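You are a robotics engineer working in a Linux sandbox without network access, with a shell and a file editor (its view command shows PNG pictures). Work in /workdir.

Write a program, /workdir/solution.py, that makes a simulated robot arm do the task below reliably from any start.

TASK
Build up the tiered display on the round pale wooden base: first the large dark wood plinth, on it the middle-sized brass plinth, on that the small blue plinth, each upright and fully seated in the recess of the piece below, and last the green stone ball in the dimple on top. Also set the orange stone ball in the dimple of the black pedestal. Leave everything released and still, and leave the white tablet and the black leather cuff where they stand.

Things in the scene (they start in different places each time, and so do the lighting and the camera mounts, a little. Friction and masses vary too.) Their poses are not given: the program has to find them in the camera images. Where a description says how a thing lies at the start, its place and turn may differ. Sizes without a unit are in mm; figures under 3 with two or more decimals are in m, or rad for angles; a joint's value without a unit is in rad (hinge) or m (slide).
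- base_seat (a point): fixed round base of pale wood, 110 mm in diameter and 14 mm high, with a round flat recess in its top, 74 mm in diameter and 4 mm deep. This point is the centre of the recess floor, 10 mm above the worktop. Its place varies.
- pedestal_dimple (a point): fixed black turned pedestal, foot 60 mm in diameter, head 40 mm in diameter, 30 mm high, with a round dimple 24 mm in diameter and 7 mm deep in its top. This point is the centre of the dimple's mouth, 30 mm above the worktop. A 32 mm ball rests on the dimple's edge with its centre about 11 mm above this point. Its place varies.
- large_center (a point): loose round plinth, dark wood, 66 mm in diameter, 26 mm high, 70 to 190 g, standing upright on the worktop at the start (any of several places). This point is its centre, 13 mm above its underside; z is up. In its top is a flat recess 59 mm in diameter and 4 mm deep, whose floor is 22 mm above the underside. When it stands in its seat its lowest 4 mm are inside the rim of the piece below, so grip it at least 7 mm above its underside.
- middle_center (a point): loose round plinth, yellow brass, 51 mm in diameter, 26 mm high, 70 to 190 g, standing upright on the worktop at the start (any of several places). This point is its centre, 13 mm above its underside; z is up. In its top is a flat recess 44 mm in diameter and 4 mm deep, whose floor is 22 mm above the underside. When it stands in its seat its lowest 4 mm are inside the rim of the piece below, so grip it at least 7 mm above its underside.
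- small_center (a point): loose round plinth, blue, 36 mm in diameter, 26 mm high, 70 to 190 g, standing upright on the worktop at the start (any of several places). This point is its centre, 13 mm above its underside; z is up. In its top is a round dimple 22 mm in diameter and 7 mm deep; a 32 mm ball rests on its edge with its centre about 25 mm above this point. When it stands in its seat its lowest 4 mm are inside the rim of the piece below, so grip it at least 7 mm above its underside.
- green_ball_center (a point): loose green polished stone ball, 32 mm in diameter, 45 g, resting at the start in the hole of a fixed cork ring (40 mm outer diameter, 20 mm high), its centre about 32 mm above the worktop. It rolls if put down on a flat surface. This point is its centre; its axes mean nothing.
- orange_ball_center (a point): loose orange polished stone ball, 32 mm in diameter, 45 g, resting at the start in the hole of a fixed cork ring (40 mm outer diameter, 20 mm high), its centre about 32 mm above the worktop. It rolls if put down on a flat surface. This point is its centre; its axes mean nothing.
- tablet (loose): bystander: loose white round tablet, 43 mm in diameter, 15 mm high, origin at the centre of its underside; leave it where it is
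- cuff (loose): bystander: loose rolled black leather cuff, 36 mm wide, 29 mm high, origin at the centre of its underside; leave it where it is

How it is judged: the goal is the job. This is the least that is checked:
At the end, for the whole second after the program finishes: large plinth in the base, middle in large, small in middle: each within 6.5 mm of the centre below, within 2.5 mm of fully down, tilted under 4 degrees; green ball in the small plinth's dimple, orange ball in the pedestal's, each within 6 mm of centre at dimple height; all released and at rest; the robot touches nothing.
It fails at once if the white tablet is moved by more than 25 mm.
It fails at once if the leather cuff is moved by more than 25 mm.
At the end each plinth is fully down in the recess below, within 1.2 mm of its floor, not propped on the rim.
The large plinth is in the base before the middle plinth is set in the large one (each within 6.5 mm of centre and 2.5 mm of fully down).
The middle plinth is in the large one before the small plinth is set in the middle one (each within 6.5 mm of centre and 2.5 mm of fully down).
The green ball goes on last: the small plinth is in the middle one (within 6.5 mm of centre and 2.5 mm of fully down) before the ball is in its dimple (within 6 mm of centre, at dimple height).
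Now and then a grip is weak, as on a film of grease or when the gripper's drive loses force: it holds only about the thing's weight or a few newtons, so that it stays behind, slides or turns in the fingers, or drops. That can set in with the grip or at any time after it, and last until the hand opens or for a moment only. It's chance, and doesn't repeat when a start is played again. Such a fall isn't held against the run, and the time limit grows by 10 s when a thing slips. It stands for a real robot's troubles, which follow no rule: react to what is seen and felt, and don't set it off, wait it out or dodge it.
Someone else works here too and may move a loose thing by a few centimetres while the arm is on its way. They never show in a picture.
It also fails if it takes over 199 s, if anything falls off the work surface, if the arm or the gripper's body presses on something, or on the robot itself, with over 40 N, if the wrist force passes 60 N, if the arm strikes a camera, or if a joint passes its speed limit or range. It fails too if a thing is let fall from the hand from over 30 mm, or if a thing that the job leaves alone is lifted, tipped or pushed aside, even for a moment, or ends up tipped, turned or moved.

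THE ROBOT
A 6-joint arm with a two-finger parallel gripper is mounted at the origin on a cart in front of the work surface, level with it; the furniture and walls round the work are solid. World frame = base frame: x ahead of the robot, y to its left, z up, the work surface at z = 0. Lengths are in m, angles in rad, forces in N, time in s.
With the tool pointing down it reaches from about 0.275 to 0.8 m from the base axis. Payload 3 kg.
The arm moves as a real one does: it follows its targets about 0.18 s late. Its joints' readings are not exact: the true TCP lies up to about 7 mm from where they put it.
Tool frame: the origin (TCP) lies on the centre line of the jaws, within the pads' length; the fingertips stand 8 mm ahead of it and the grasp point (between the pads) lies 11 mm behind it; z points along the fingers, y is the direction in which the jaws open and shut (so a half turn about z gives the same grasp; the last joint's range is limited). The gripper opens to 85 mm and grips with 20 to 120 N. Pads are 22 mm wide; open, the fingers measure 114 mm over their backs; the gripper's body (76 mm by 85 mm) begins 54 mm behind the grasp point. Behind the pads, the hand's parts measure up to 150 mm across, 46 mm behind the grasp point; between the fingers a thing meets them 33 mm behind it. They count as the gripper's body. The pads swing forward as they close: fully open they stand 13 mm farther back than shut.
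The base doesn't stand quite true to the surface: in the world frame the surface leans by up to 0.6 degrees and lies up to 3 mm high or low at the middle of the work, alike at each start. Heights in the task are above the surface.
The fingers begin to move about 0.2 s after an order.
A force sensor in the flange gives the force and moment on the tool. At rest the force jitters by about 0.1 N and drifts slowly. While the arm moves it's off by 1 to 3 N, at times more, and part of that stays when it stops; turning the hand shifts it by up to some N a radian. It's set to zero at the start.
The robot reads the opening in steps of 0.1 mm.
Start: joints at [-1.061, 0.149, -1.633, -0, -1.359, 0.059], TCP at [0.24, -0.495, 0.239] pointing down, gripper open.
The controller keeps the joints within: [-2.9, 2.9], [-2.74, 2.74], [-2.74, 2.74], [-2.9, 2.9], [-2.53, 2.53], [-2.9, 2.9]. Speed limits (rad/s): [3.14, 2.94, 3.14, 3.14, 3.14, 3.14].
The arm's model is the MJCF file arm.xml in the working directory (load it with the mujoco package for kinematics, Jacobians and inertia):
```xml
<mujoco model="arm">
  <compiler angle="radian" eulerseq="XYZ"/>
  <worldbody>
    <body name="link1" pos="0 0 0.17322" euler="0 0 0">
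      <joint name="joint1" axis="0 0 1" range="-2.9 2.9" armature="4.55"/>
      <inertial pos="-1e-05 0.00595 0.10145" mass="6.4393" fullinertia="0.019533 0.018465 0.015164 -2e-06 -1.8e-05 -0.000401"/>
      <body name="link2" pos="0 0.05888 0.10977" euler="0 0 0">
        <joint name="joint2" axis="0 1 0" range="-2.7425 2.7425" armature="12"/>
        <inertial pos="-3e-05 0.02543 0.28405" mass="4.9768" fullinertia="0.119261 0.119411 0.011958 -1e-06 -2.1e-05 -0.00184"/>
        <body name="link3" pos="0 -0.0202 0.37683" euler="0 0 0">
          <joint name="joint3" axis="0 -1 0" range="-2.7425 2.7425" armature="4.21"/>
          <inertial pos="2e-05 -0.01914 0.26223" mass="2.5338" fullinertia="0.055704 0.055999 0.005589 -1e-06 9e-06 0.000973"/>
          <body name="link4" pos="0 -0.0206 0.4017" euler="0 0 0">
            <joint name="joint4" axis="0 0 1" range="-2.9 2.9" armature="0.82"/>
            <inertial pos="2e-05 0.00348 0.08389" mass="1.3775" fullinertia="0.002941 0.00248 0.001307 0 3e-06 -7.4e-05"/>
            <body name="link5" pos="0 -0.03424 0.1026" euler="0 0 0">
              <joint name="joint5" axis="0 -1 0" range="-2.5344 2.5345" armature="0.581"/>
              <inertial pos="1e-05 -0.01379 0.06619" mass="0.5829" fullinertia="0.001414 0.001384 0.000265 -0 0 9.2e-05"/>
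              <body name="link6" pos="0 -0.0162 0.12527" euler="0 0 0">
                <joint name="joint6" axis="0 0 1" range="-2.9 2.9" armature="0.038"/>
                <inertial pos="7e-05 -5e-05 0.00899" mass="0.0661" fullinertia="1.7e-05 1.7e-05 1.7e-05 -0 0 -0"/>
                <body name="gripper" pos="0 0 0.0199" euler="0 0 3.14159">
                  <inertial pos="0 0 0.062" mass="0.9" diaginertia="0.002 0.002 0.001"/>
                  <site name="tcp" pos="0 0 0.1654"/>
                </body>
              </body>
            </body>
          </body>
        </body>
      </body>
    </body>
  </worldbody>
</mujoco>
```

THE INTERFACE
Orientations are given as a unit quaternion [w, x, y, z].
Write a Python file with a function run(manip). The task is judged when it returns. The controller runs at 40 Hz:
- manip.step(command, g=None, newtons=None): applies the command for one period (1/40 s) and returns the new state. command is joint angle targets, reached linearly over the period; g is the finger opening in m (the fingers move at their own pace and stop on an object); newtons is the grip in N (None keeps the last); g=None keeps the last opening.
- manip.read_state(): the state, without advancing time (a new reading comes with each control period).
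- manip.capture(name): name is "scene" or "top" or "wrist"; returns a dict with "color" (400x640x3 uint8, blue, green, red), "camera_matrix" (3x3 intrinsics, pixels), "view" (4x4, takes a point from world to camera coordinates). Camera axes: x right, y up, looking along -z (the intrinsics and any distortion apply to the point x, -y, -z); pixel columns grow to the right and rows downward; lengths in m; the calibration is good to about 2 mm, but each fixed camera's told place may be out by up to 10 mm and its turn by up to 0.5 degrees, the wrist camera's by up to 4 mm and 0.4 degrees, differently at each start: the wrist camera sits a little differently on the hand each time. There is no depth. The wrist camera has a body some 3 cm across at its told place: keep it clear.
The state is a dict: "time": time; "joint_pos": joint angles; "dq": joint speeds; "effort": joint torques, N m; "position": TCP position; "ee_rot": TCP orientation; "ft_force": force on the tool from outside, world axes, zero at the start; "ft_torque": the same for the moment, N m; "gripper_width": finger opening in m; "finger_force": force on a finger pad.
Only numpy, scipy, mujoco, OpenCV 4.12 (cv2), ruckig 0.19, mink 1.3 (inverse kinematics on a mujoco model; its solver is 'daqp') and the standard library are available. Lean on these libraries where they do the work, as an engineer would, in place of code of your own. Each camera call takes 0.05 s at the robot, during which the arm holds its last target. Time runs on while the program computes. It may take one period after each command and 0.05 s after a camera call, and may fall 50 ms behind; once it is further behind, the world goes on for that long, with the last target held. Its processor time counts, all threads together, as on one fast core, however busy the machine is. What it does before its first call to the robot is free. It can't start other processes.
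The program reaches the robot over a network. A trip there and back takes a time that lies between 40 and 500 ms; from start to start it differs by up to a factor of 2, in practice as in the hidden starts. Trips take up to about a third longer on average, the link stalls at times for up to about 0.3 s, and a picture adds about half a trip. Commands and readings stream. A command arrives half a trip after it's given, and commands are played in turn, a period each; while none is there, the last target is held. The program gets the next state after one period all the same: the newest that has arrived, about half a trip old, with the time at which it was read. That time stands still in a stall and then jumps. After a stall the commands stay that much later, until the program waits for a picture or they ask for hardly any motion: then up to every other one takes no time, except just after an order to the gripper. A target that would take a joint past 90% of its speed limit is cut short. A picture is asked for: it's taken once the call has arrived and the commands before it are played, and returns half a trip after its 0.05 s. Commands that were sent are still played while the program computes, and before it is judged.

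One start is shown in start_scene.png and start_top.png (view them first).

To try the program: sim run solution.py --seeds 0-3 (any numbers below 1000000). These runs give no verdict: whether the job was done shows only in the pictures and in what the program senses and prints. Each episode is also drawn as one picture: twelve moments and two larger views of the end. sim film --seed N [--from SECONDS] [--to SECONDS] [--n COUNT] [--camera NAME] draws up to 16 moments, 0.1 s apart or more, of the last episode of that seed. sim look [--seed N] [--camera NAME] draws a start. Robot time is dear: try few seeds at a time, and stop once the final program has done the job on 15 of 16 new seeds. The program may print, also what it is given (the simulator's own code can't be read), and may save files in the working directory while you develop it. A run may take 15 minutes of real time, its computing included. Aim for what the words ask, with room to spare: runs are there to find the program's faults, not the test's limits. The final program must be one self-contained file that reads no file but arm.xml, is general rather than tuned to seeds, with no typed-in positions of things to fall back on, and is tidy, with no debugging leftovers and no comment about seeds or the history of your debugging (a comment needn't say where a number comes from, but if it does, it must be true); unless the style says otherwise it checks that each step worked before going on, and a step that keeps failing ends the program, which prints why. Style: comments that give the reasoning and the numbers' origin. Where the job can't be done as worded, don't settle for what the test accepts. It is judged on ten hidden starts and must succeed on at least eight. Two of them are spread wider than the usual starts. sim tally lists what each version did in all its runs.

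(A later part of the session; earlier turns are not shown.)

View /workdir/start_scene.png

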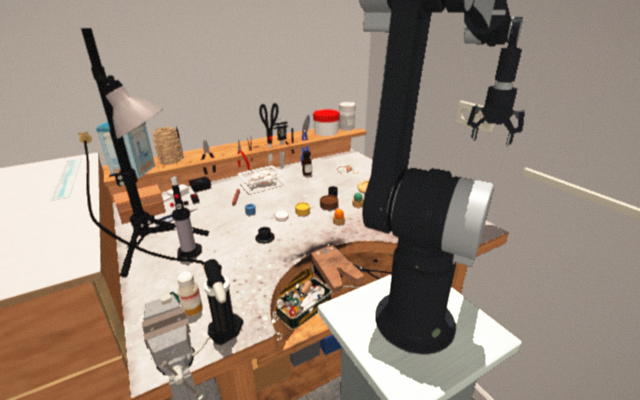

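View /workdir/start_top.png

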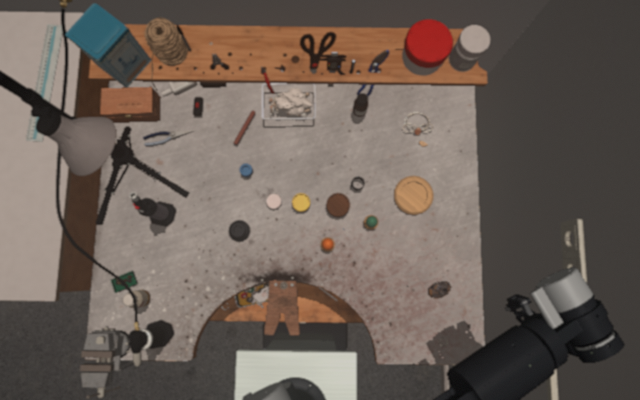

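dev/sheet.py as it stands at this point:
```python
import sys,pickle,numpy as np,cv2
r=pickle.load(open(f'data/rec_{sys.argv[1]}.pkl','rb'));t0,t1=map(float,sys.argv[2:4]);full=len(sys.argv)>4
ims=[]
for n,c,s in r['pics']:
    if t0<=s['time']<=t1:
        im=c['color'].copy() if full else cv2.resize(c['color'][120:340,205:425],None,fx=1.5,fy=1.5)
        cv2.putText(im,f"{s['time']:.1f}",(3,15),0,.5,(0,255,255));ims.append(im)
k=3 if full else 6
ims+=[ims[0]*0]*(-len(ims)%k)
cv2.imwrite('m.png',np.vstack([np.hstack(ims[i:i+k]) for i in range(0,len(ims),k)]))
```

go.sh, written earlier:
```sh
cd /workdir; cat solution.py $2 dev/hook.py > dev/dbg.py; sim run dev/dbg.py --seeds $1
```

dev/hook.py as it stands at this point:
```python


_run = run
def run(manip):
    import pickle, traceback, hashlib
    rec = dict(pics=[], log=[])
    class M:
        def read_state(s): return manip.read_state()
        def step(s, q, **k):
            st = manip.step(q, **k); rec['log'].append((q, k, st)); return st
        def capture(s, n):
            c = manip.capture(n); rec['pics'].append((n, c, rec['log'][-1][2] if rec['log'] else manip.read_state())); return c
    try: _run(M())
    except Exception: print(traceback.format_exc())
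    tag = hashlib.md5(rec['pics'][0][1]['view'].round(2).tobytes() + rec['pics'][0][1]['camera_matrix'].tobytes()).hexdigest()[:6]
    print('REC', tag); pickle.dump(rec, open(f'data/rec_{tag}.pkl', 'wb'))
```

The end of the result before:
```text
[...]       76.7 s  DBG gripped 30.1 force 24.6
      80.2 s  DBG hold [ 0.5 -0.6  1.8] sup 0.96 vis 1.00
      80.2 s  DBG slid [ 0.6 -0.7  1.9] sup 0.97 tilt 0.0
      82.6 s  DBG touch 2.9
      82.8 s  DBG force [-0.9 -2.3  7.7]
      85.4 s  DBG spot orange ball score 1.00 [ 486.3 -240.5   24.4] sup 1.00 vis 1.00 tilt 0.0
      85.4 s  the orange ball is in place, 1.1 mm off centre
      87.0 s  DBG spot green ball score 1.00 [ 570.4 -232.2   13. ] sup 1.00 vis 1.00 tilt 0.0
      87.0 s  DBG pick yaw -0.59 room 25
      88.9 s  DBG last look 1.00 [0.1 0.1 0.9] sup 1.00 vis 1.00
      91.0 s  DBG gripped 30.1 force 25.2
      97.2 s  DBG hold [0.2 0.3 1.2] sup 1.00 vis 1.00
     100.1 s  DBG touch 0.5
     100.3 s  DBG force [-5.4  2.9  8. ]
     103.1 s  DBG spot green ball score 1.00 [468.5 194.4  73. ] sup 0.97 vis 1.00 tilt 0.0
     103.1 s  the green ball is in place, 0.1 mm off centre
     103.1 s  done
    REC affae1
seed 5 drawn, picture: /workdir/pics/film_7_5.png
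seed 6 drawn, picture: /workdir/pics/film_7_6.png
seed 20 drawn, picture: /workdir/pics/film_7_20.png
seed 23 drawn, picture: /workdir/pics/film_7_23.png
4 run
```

```bash
cd /workdir; mv data/rec_affae1.pkl data/rec_s23.pkl; sed -i "s/rec\['pics'\]\[0\]\[1\]\['view'\].round(2)/rec['pics'][1][1]['view'].round(3)/" dev/hook.py; python - <<'E'
import pickle,numpy as np
np.set_printoptions(precision=1,suppress=True)
r=pickle.load(open('data/rec_s23.pkl','rb'))
for q,k,s in r['log'][::3]:
    if 62<s['time']<66.5 or 32<s['time']<34: print(f"{s['time']:.2f}",s['position']*1e3,s['ft_force'],s['gripper_width'],round(s['finger_force'],1))
E
sh dev/go.sh 20 | tail -3; t=$(ls -t data | head -1); mv data/$t data/rec_s20.pkl; python dev/sheet.py s20 1 20 full
```

View /workdir/m.png

```text
32.04 [507.8 126.9  21.7] [-5.2 -1.1 -0.8] 0.064976 28.0
32.12 [507.8 126.9  21.3] [-5.3 -1.2 -0.6] 0.064976 28.0
32.19 [507.8 126.9  20.9] [-5.4 -1.2 -0.6] 0.064976 28.0
32.26 [507.8 126.9  20.6] [-5.3 -1.7 -0.7] 0.064976 28.0
32.34 [507.8 126.9  20.3] [-5.4 -1.4 -0.6] 0.064976 28.0
32.42 [507.8 126.9  20.1] [-5.2 -1.3 -0.6] 0.064976 28.0
32.49 [507.8 126.9  19.8] [-5.  -1.1 -0.5] 0.064976 28.0
32.57 [507.8 126.9  19.6] [-5.3 -1.2 -0.6] 0.064976 28.0
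32.63 [507.8 126.9  19.3] [-5.2 -1.1 -0.4] 0.064976 28.0
32.72 [507.7 127.1  19. ] [-5.5 -1.5 -0.2] 0.064976 28.0
32.79 [507.7 127.2  18.9] [-5.7 -2.5  6.1] 0.064976 28.6
32.87 [507.7 127.2  18.9] [-6.5 -2.5  9.2] 0.064976 28.9
32.94 [507.8 127.2  18.8] [-7.4 -3.  12.8] 0.064976 29.2
33.02 [507.7 127.2  18.8] [-7.3 -2.8 13. ] 0.064976 29.2
33.09 [507.8 127.2  18.8] [-7.2 -2.8 12.9] 0.064976 29.2
33.16 [507.8 127.2  18.8] [-7.4 -2.9 12.7] 0.064976 29.2
33.24 [507.7 127.2  18.8] [-7.4 -2.8 13. ] 0.064976 29.2
33.32 [507.6 127.2  18.7] [-5.2 -1.1  0.7] 0.07191900000000001 0.0
33.39 [507.7 127.2  18.7] [-4.9 -1.5  0.4] 0.079255 0.0
33.47 [507.6 127.2  18.7] [-5.  -1.4  0.7] 0.07938600000000001 0.0
33.54 [507.6 127.2  18.7] [-4.9 -1.3  0.7] 0.07938600000000001 0.0
33.61 [507.7 127.2  18.7] [-4.9 -1.4  0.7] 0.07938600000000001 0.0
33.69 [507.7 127.2  18.7] [-5.1 -1.4  0.7] 0.07938600000000001 0.0
33.77 [507.6 127.2  18.7] [-4.9 -1.3  0.7] 0.07938600000000001 0.0
33.84 [507.1 127.   19.2] [-4.1 -1.3  0.3] 0.07938600000000001 0.0
33.92 [505.1 126.4  23.2] [-5.1 -1.  -0.3] 0.07938600000000001 0.0
33.99 [503.6 125.9  30.5] [-5.5 -0.5 -0.1] 0.07938600000000001 0.0
62.01 [591.6 101.7  77. ] [-3.2 -0.  -0.1] 0.035501000000000005 25.0
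62.10 [576.4 108.   84. ] [-2.6 -0.5 -0.2] 0.035501000000000005 25.0
62.17 [563.9 112.2  87.4] [-2.9 -0.7 -0.1] 0.035501000000000005 25.0
62.25 [547.3 117.   89.7] [-2.1 -0.1 -1. ] 0.035501000000000005 25.0
62.33 [533.8 120.7  90.7] [-3.4  0.3 -0.3] 0.035501000000000005 25.0
62.38 [525.8 123.3  91.2] [-2.8  0.5 -0.5] 0.035501000000000005 25.0
62.47 [517.2 126.   91.7] [-3.9 -0.3 -0.7] 0.035501000000000005 25.0
62.55 [512.2 127.4  92. ] [-3.5  0.1 -0.5] 0.035501000000000005 25.0
62.62 [510.3 127.7  92.3] [-3.2  0.2 -0.9] 0.035501000000000005 25.0
62.70 [509.6 127.7  92.3] [-2.8  0.3 -0.7] 0.035501000000000005 25.0
63.00 [508.7 127.4  92.2] [-2.6  0.  -0.7] 0.035501000000000005 25.0
63.07 [508.7 127.4  92.2] [-2.9 -0.  -0.7] 0.035501000000000005 25.0
63.14 [508.7 127.4  92.3] [-2.7  0.1 -0.8] 0.035501000000000005 25.0
63.23 [508.6 127.4  92.3] [-2.7 -0.1 -0.7] 0.035501000000000005 25.0
63.30 [508.6 127.4  92.3] [-2.9 -0.2 -0.7] 0.035501000000000005 25.0
63.38 [508.6 127.4  92.2] [-2.7 -0.1 -0.5] 0.035501000000000005 25.0
63.45 [509.  127.5  91.9] [-2.8 -0.1 -0.8] 0.035501000000000005 25.0
63.52 [509.5 127.6  91.4] [-3.1 -0.2 -0.5] 0.035501000000000005 25.0
63.59 [509.9 127.8  90.8] [-3.2  0.   0.2] 0.035501000000000005 25.0
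63.67 [510.  127.8  88.9] [-3.  -0.3  0. ] 0.035501000000000005 25.0
63.75 [509.6 127.7  85.4] [-3.5  0.1 -0.2] 0.035501000000000005 25.0
63.83 [509.1 127.5  82.4] [-3.6 -0.1 -0.6] 0.035501000000000005 25.0
63.89 [508.8 127.4  80.6] [-3.4  0.2 -0.3] 0.035501000000000005 25.0
63.98 [508.7 127.4  78.9] [-3.1  0.2 -0.5] 0.035501000000000005 25.0
64.05 [508.8 127.4  77.6] [-3.1  0.2 -0.6] 0.035501000000000005 25.0
64.12 [508.7 127.4  76.3] [-3.   0.5 -0.1] 0.035501000000000005 25.0
64.20 [508.6 127.4  75.1] [-3.2 -0.2  0.1] 0.035501000000000005 25.0
64.28 [508.6 127.4  74.1] [-3.6 -0.  -0.1] 0.035501000000000005 25.0
64.35 [508.6 127.4  73.2] [-3.2  0.1 -0. ] 0.035501000000000005 25.0
64.42 [508.6 127.4  72.5] [-3.4  0.  -0.3] 0.035501000000000005 25.0
64.49 [508.6 127.4  72. ] [-3.7 -0.1 -0.7] 0.035501000000000005 25.0
64.58 [508.6 127.4  71.3] [-3.5  0.2 -0.2] 0.035501000000000005 25.0
64.65 [508.6 127.4  70.9] [-3.7  0.2 -0.2] 0.035501000000000005 25.0
64.72 [508.6 127.4  70.5] [-3.7  0.3 -0.2] 0.035501000000000005 25.0
64.79 [508.7 127.2  70.2] [-3.8  0.5 -0. ] 0.035501000000000005 25.0
64.87 [508.8 127.   69.9] [-3.7  0.4 -0.3] 0.035501000000000005 25.0
64.95 [508.8 127.   69.6] [-3.5  0.3 -0.2] 0.035501000000000005 25.0
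65.03 [508.8 127.   69.3] [-3.4  0.  -0.5] 0.035501000000000005 25.0
65.10 [508.8 127.   69. ] [-3.5 -0.  -0.3] 0.035501000000000005 25.0
65.17 [508.8 127.   68.8] [-3.7  0.3 -0.3] 0.035501000000000005 25.0
65.25 [508.7 127.   68.5] [-3.4  0.3 -0.4] 0.035501000000000005 25.0
65.33 [508.7 127.   68.2] [-3.5  0.2 -0.4] 0.035501000000000005 25.0
65.39 [508.7 127.   68. ] [-3.3  0.2 -0.2] 0.035501000000000005 25.0
65.47 [508.8 127.   67.7] [-3.6 -0.  -0.5] 0.035501000000000005 25.0
65.55 [508.7 127.   67.4] [-3.6 -0.  -0.4] 0.035501000000000005 25.0
65.62 [508.8 127.   67.2] [-3.5  0.2 -0.4] 0.035501000000000005 25.0
65.69 [508.8 127.   66.9] [-3.4 -0.1 -0.4] 0.035501000000000005 25.0
65.78 [508.7 127.   66.6] [-3.5 -0.1 -0.1] 0.035501000000000005 25.0
65.85 [508.8 127.   66.5] [-4.4 -0.3  5.3] 0.035501000000000005 25.4
65.92 [508.8 127.   66.5] [-4.8 -0.2  7.2] 0.035501000000000005 25.6
66.00 [508.9 127.   66.5] [-5.5 -0.3 10.6] 0.035501000000000005 25.8
66.08 [508.9 127.   66.5] [-5.6 -0.6 10.7] 0.035501000000000005 25.8
66.13 [508.9 127.   66.5] [-5.5 -0.5 10.9] 0.035501000000000005 25.8
66.22 [508.9 127.   66.5] [-5.6 -0.6 11. ] 0.035501000000000005 25.8
66.30 [508.9 127.   66.5] [-5.6 -0.6 10.9] 0.035501000000000005 25.8
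66.37 [508.9 127.   66.4] [-3.1  0.   1.3] 0.041396 0.0
66.45 [508.8 127.   66.4] [-3.5 -0.1  0.5] 0.04925600000000001 0.0
    REC 0884e5
seed 20 drawn, picture: /workdir/pics/film_8_20.png
1 run
```

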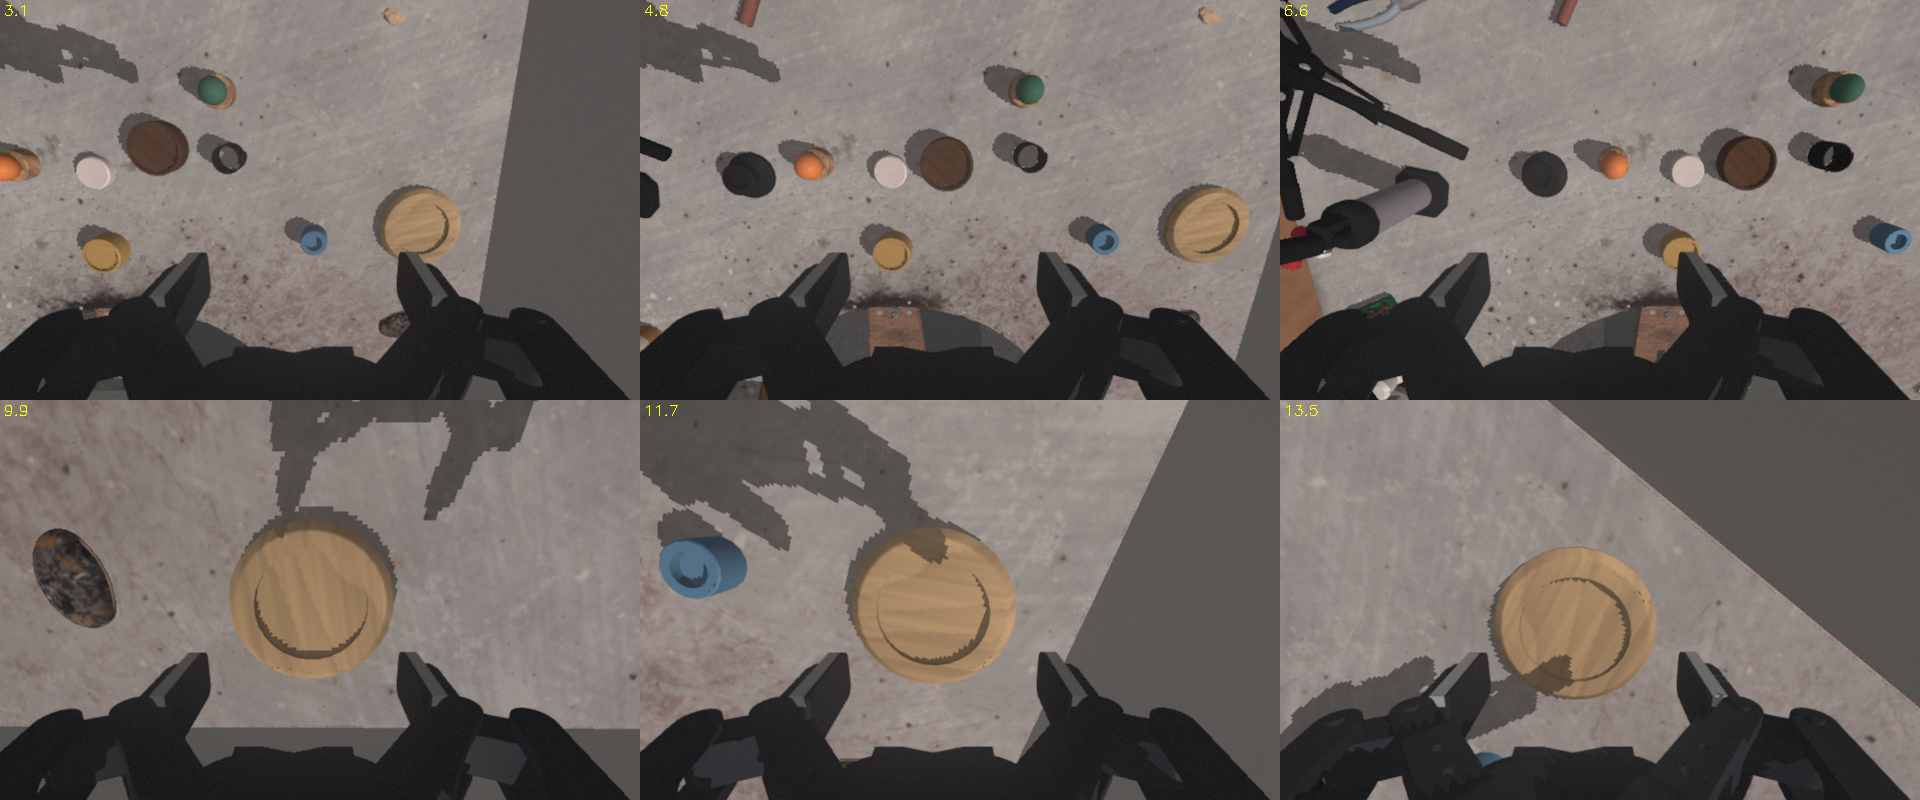

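```bash
cd /workdir; mv data/rec_s23.pkl data/rec_s6.pkl; python - <<'E'
import pickle,numpy as np,mujoco
np.set_printoptions(precision=1,suppress=True)
m=mujoco.MjModel.from_xml_path('arm.xml');d=mujoco.MjData(m)
def fk(q): d.qpos[:]=q;mujoco.mj_kinematics(m,d);return d.site_xpos[0]*1e3
r=pickle.load(open('data/rec_s6.pkl','rb'))
for q,k,s in r['log'][::2]:
    if 33.4<s['time']<35 or 23.1<s['time']<28.3: print(f"{s['time']:.2f}",fk(q),s['position']*1e3,s['ft_force'],round(s['gripper_width']*1e3,1))
E
```

```text
23.37 [700.2  50.8  89.4] [700.2  50.9  89.6] [-6.  -3.4  0.1] 85.0
23.42 [700.1  50.8  89.4] [700.2  50.8  89.5] [-6.1 -3.7  0.3] 85.0
23.47 [700.   50.8  89.4] [700.2  50.8  89.5] [-5.9 -3.6  0.6] 85.0
23.52 [699.7  50.8  89.4] [700.2  50.8  89.5] [-6.1 -3.7  0.5] 85.0
23.56 [699.4  50.8  89.4] [700.2  50.8  89.5] [-5.9 -3.7  0.4] 85.0
23.61 [699.2  50.7  89.4] [700.2  50.8  89.5] [-6.1 -3.6  0.7] 85.0
23.66 [699.1  50.7  89.4] [700.2  50.8  89.5] [-5.9 -3.5  0.6] 85.0
23.71 [699.1  50.7  89.4] [700.2  50.8  89.5] [-6.2 -3.7  0.1] 80.0
23.77 [699.1  50.7  89.4] [700.2  50.8  89.5] [-6.2 -3.3  0.2] 79.4
23.81 [699.1  50.7  88.9] [700.2  50.8  89.5] [-6.2 -2.9  0.3] 79.4
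23.87 [699.1  50.7  87.8] [700.2  50.8  89.5] [-6.  -2.8  0.4] 79.4
23.92 [699.1  50.7  85.5] [700.2  50.8  89.5] [-5.9 -3.1 -0.1] 79.4
23.97 [699.1  50.7  82.1] [700.2  50.8  89.5] [-5.7 -3.5 -0.1] 79.4
24.02 [699.1  50.7  77.6] [700.2  50.8  89.5] [-5.4 -3.  -0.1] 79.4
24.06 [699.1  50.7  72. ] [700.2  50.8  89.5] [-5.5 -3.3  0. ] 79.4
24.12 [699.1  50.7  65.7] [700.1  50.8  89.4] [-5.5 -3.4  0.5] 79.4
24.16 [699.1  50.7  58.9] [699.8  50.7  88.8] [-5.8 -3.5  0.7] 79.4
24.22 [699.1  50.7  52. ] [700.1  50.8  86.9] [-6.1 -3.7  1. ] 79.4
24.27 [699.1  50.7  45.5] [700.4  50.8  83.5] [-5.5 -3.4  0.7] 79.4
24.32 [699.1  50.7  39.6] [700.4  50.8  78.3] [-5.6 -3.   1.4] 79.4
24.37 [699.1  50.7  34.8] [700.1  50.8  72. ] [-5.4 -3.2  1.1] 79.4
24.42 [699.1  50.7  31.2] [699.7  50.7  64.8] [-6.2 -3.2  0.3] 79.4
24.47 [699.1  50.7  28.6] [699.4  50.7  57.6] [-6.3 -3.4 -0.2] 79.4
24.52 [699.1  50.7  27.2] [699.1  50.7  50.5] [-5.9 -3.6  0.1] 79.4
24.57 [699.1  50.7  26.6] [698.8  50.6  44.1] [-5.5 -3.5  0.6] 79.4
24.62 [699.1  50.7  26.5] [698.7  50.6  38.6] [-5.8 -2.   0.6] 79.4
24.67 [699.1  50.7  26.5] [698.6  50.6  34.1] [-6.1 -2.6 -0.3] 79.4
24.71 [699.1  50.7  26.5] [698.6  50.6  31.3] [-6.6 -3.4  0.4] 79.4
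24.76 [699.1  50.7  26.5] [698.6  50.6  29. ] [-6.2 -3.4  0.1] 79.4
24.82 [699.1  50.7  26.5] [698.8  50.6  27.5] [-6.  -3.8  0.7] 79.4
24.86 [699.1  50.7  26.5] [698.9  50.6  27. ] [-5.8 -3.4  0.6] 79.4
25.14 [699.1  50.7  26.4] [699.4  50.7  26.9] [-5.9 -3.5  0.7] 79.4
25.19 [699.1  50.7  25.9] [699.4  50.7  26.9] [-5.7 -3.5  0.8] 79.4
25.24 [699.1  50.7  25.1] [699.4  50.7  26.9] [-5.9 -3.4  0.8] 79.4
25.29 [699.1  50.7  23.8] [699.4  50.7  26.9] [-5.9 -3.3  0.6] 79.4
25.32 [699.1  50.7  22.2] [699.4  50.7  26.9] [-6.  -3.5  0.8] 79.4
25.39 [699.1  50.7  20.5] [699.5  50.7  26.9] [-5.7 -3.3  0.7] 79.4
25.44 [699.1  50.7  19. ] [699.5  50.7  26.6] [-5.9 -3.2  0.6] 79.4
25.49 [699.1  50.7  17.6] [699.4  50.7  25.7] [-5.8 -3.7  0.6] 79.4
25.53 [699.1  50.7  16.3] [699.1  50.7  24.6] [-5.1 -3.7  0.1] 79.4
25.58 [699.1  50.7  15.1] [698.9  50.6  23.1] [-6.  -3.6  0.3] 79.4
25.64 [699.1  50.7  14. ] [698.8  50.6  21.3] [-5.9 -3.3 -0.1] 79.4
25.69 [699.1  50.7  13.1] [698.8  50.6  19.7] [-5.7 -3.4  0.4] 79.4
25.74 [699.1  50.7  12.2] [698.9  50.6  18.3] [-5.9 -3.   0.3] 79.4
25.79 [699.1  50.7  11.3] [698.9  50.6  17. ] [-5.5 -3.3  0.8] 79.4
25.84 [699.1  50.7  10.6] [698.9  50.6  15.7] [-5.2 -3.4  0.6] 79.4
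25.89 [699.1  50.7   9.9] [698.9  50.7  14.6] [-5.8 -3.3  0.7] 79.4
25.94 [699.1  50.7   9.6] [699.   50.7  13.7] [-5.8 -3.5  0.5] 79.4
25.98 [699.1  50.7   9.6] [699.   50.7  12.9] [-6.  -3.6  0.5] 79.4
26.01 [699.1  50.7   9.6] [699.   50.7  12.5] [-6.  -3.5  0.4] 79.4
26.01 [699.1  50.7   9.6] [699.   50.7  12.5] [-6.  -3.5  0.4] 79.4
26.13 [699.1  50.7   9.6] [699.1  50.7  10.6] [-6.  -3.4  0.4] 79.4
26.19 [699.1  50.7   9.6] [699.   50.7  10. ] [-5.7 -3.6  0.3] 79.4
26.24 [699.1  50.7   9.6] [699.   50.7   9.7] [-5.6 -3.5  0.3] 79.4
26.28 [699.1  50.7   9.6] [699.   50.7   9.6] [-5.8 -3.4  0.3] 79.4
26.32 [699.1  50.7   9.6] [699.1  50.7   9.6] [-5.9 -3.3  0.3] 79.4
26.39 [699.1  50.7   9.6] [699.1  50.7   9.6] [-5.5 -3.5  0.3] 79.4
26.43 [699.1  50.7   9.6] [699.1  50.7   9.6] [-5.8 -3.4  0.4] 79.4
26.48 [699.1  50.7   9.6] [699.1  50.7   9.6] [-5.8 -3.4  0.4] 79.4
26.54 [699.1  50.7   9.6] [699.1  50.7   9.6] [-5.7 -3.2  0.4] 79.4
26.59 [699.1  50.7   9.6] [699.1  50.7   9.6] [-5.7 -3.4  0.2] 73.8
26.64 [699.1  50.7   9.6] [699.1  50.7   9.6] [-5.6 -3.3  0.4] 66.8
26.69 [699.1  50.7   9.6] [699.3  50.6   9.8] [-5.7 -0.8 13.9] 65.0
26.74 [699.1  50.7   9.6] [699.4  50.6   9.8] [-6.2 -0.8 14.6] 65.0
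26.78 [699.1  50.7   9.6] [699.4  50.6   9.9] [-6.6 -0.7 14.7] 65.0
26.84 [699.1  50.7   9.6] [699.4  50.6   9.8] [-6.6 -0.7 14.6] 65.0
26.89 [699.1  50.7   9.6] [699.4  50.6   9.8] [-6.1 -0.6 14.6] 65.0
26.94 [699.1  50.7   9.6] [699.4  50.6   9.9] [-6.4 -0.6 14.7] 65.0
26.99 [699.1  50.7   9.6] [699.4  50.6   9.9] [-6.3 -0.7 14.6] 65.0
27.04 [699.1  50.7   9.6] [699.3  50.6   9.8] [-6.3 -0.7 14.8] 65.0
27.09 [699.1  50.7   9.9] [699.4  50.6   9.9] [-6.2 -0.7 14.5] 65.0
27.13 [699.1  50.7  10.7] [699.4  50.6   9.9] [-6.  -0.7 14.7] 65.0
27.19 [699.1  50.7  12.2] [699.4  50.6   9.8] [-6.3 -0.3 14.7] 65.0
27.24 [699.1  50.7  14.4] [699.4  50.6   9.9] [-6.4 -0.5 14.6] 65.0
27.29 [699.1  50.7  17.4] [699.4  50.6   9.9] [-6.3 -0.6 14.7] 65.0
27.34 [699.1  50.7  21. ] [699.4  50.6   9.8] [-6.  -0.8 14.7] 65.0
27.39 [699.1  50.7  25. ] [699.4  50.6   9.8] [-6.4 -0.6 14.4] 65.0
27.44 [699.1  50.7  29.1] [699.4  50.6   9.8] [-6.4 -0.8 14.7] 65.0
27.48 [699.1  50.7  33. ] [699.4  50.6   9.9] [-6.3 -0.7 14.6] 65.0
27.53 [699.1  50.7  36.6] [699.1  50.4   9.9] [-5.4 -3.5 -0.9] 65.0
27.59 [699.1  50.7  39.5] [697.8  50.3  11.2] [-5.7 -3.2 -2.4] 65.0
27.64 [699.1  50.7  41.6] [696.5  50.2  14. ] [-5.2 -3.  -2.1] 65.0
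27.69 [699.1  50.7  43.1] [695.8  50.1  18.2] [-5.7 -3.3 -2.4] 65.0
27.74 [699.1  50.7  43.8] [695.5  50.   22.9] [-6.8 -3.9 -1.7] 65.0
27.79 [699.1  50.7  44. ] [695.4  50.   27.5] [-6.1 -3.7 -1.9] 65.0
27.84 [699.1  50.7  44.1] [695.9  50.1  32. ] [-6.6 -3.3 -1.5] 65.0
27.89 [699.   50.8  44.1] [696.8  50.2  36.1] [-6.1 -4.1 -1.2] 65.0
27.94 [698.6  51.1  44.1] [697.7  50.3  39.2] [-5.7 -3.7 -1. ] 65.0
27.99 [697.4  52.1  44.1] [698.3  50.4  41.3] [-5.6 -4.  -1.1] 65.0
28.04 [695.1  53.9  44.1] [698.6  50.4  42.4] [-5.6 -3.5 -1.3] 65.0
28.08 [691.7  56.6  44.1] [698.6  50.4  42.9] [-5.7 -3.1 -1.1] 65.0
28.14 [687.2  60.2  44.1] [698.6  50.4  43.1] [-6.2 -3.5 -1.2] 65.0
28.19 [681.5  64.7  44.1] [698.8  50.4  43.7] [-5.8 -3.6 -1.6] 65.0
28.23 [674.8  69.9  44.1] [699.1  50.5  44.8] [-6.  -3.4 -2.5] 65.0
28.29 [667.3  75.4  44.1] [698.6  50.5  46.5] [-4.3 -4.1 -0.7] 65.0
33.41 [507.7 127.   19. ] [507.6 127.2  18.7] [-5.  -1.2  0.8] 79.4
33.47 [507.7 127.   19.4] [507.6 127.2  18.7] [-5.  -1.4  0.7] 79.4
33.52 [507.7 127.   20.6] [507.6 127.2  18.7] [-4.9 -1.3  0.6] 79.4
33.56 [507.7 127.   22.8] [507.6 127.2  18.7] [-4.8 -1.7  0.8] 79.4
33.61 [507.7 127.   26.2] [507.7 127.2  18.7] [-4.9 -1.4  0.7] 79.4
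33.67 [507.7 127.   30.7] [507.7 127.2  18.7] [-4.9 -1.5  0.8] 79.4
33.70 [507.7 127.   36.2] [507.7 127.2  18.7] [-5.  -1.4  0.5] 79.4
33.77 [507.7 127.   42.4] [507.6 127.2  18.7] [-4.9 -1.3  0.7] 79.4
33.82 [507.7 127.   48.9] [507.5 127.1  18.8] [-4.8 -1.4 -0.1] 79.4
33.87 [507.7 127.   55.3] [506.5 126.8  20.1] [-4.1 -1.6 -0.3] 79.4
33.92 [507.7 127.   61.2] [505.1 126.4  23.2] [-5.1 -1.  -0.3] 79.4
33.96 [507.7 127.   66.4] [504.2 126.1  27. ] [-4.6 -1.3 -0. ] 79.4
34.00 [507.7 127.   70.4] [503.5 125.9  31.5] [-5.4 -0.8  0.2] 79.4
34.07 [507.7 127.   73.3] [503.4 125.9  40.1] [-4.9 -1.3 -0.2] 79.4
34.11 [507.7 127.   75.1] [504.2 126.1  46.2] [-5.1 -1.5 -0.6] 79.4
34.16 [507.7 127.   75.9] [505.4 126.5  53.4] [-5.  -1.7 -0.5] 79.4
34.21 [507.7 127.   76.1] [506.5 126.8  60. ] [-5.5 -1.8  0. ] 79.4
34.27 [507.7 127.   76.1] [507.3 127.1  66.2] [-4.4 -1.8 -0.7] 79.4
34.32 [507.7 127.   76.1] [507.6 127.2  70.1] [-5.2 -1.5 -0.5] 79.4
34.36 [507.7 127.   76.1] [507.7 127.2  72.4] [-4.9 -1.6  0.3] 79.4
34.41 [507.7 127.   76.1] [507.7 127.2  74.1] [-4.7 -1.2  0. ] 79.4
34.47 [507.7 127.   76.1] [507.6 127.2  75.1] [-4.8 -1.1 -0.2] 79.4
34.51 [507.7 127.   76.1] [507.5 127.1  75.3] [-5.  -1.4 -0.4] 79.4
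34.56 [507.7 127.   76.1] [507.4 127.1  75.4] [-4.8 -1.1 -0.4] 79.4
34.62 [507.7 127.   76.1] [507.3 127.1  75.5] [-5.  -1.3 -0. ] 82.8
34.67 [507.7 127.   76.1] [507.4 127.1  75.6] [-4.8 -1.2 -0.5] 84.9
34.72 [507.7 127.   76.5] [507.4 127.1  75.6] [-5.  -1.1 -0.2] 85.0
34.77 [507.8 127.   78.1] [507.4 127.1  75.7] [-5.  -1.4 -0.4] 85.0
34.82 [507.8 127.   81.2] [507.5 127.1  75.7] [-5.3 -1.4 -0.3] 85.0
34.87 [507.9 127.   85.4] [507.5 127.1  75.7] [-5.2 -1.2 -0.5] 85.0
34.92 [508. 127.  90.] [507.5 127.1  75.8] [-5.  -1.3 -0.6] 85.0
34.97 [508.  127.   94.1] [507.4 127.1  76.2] [-5.3 -1.3 -0.8] 85.0
```

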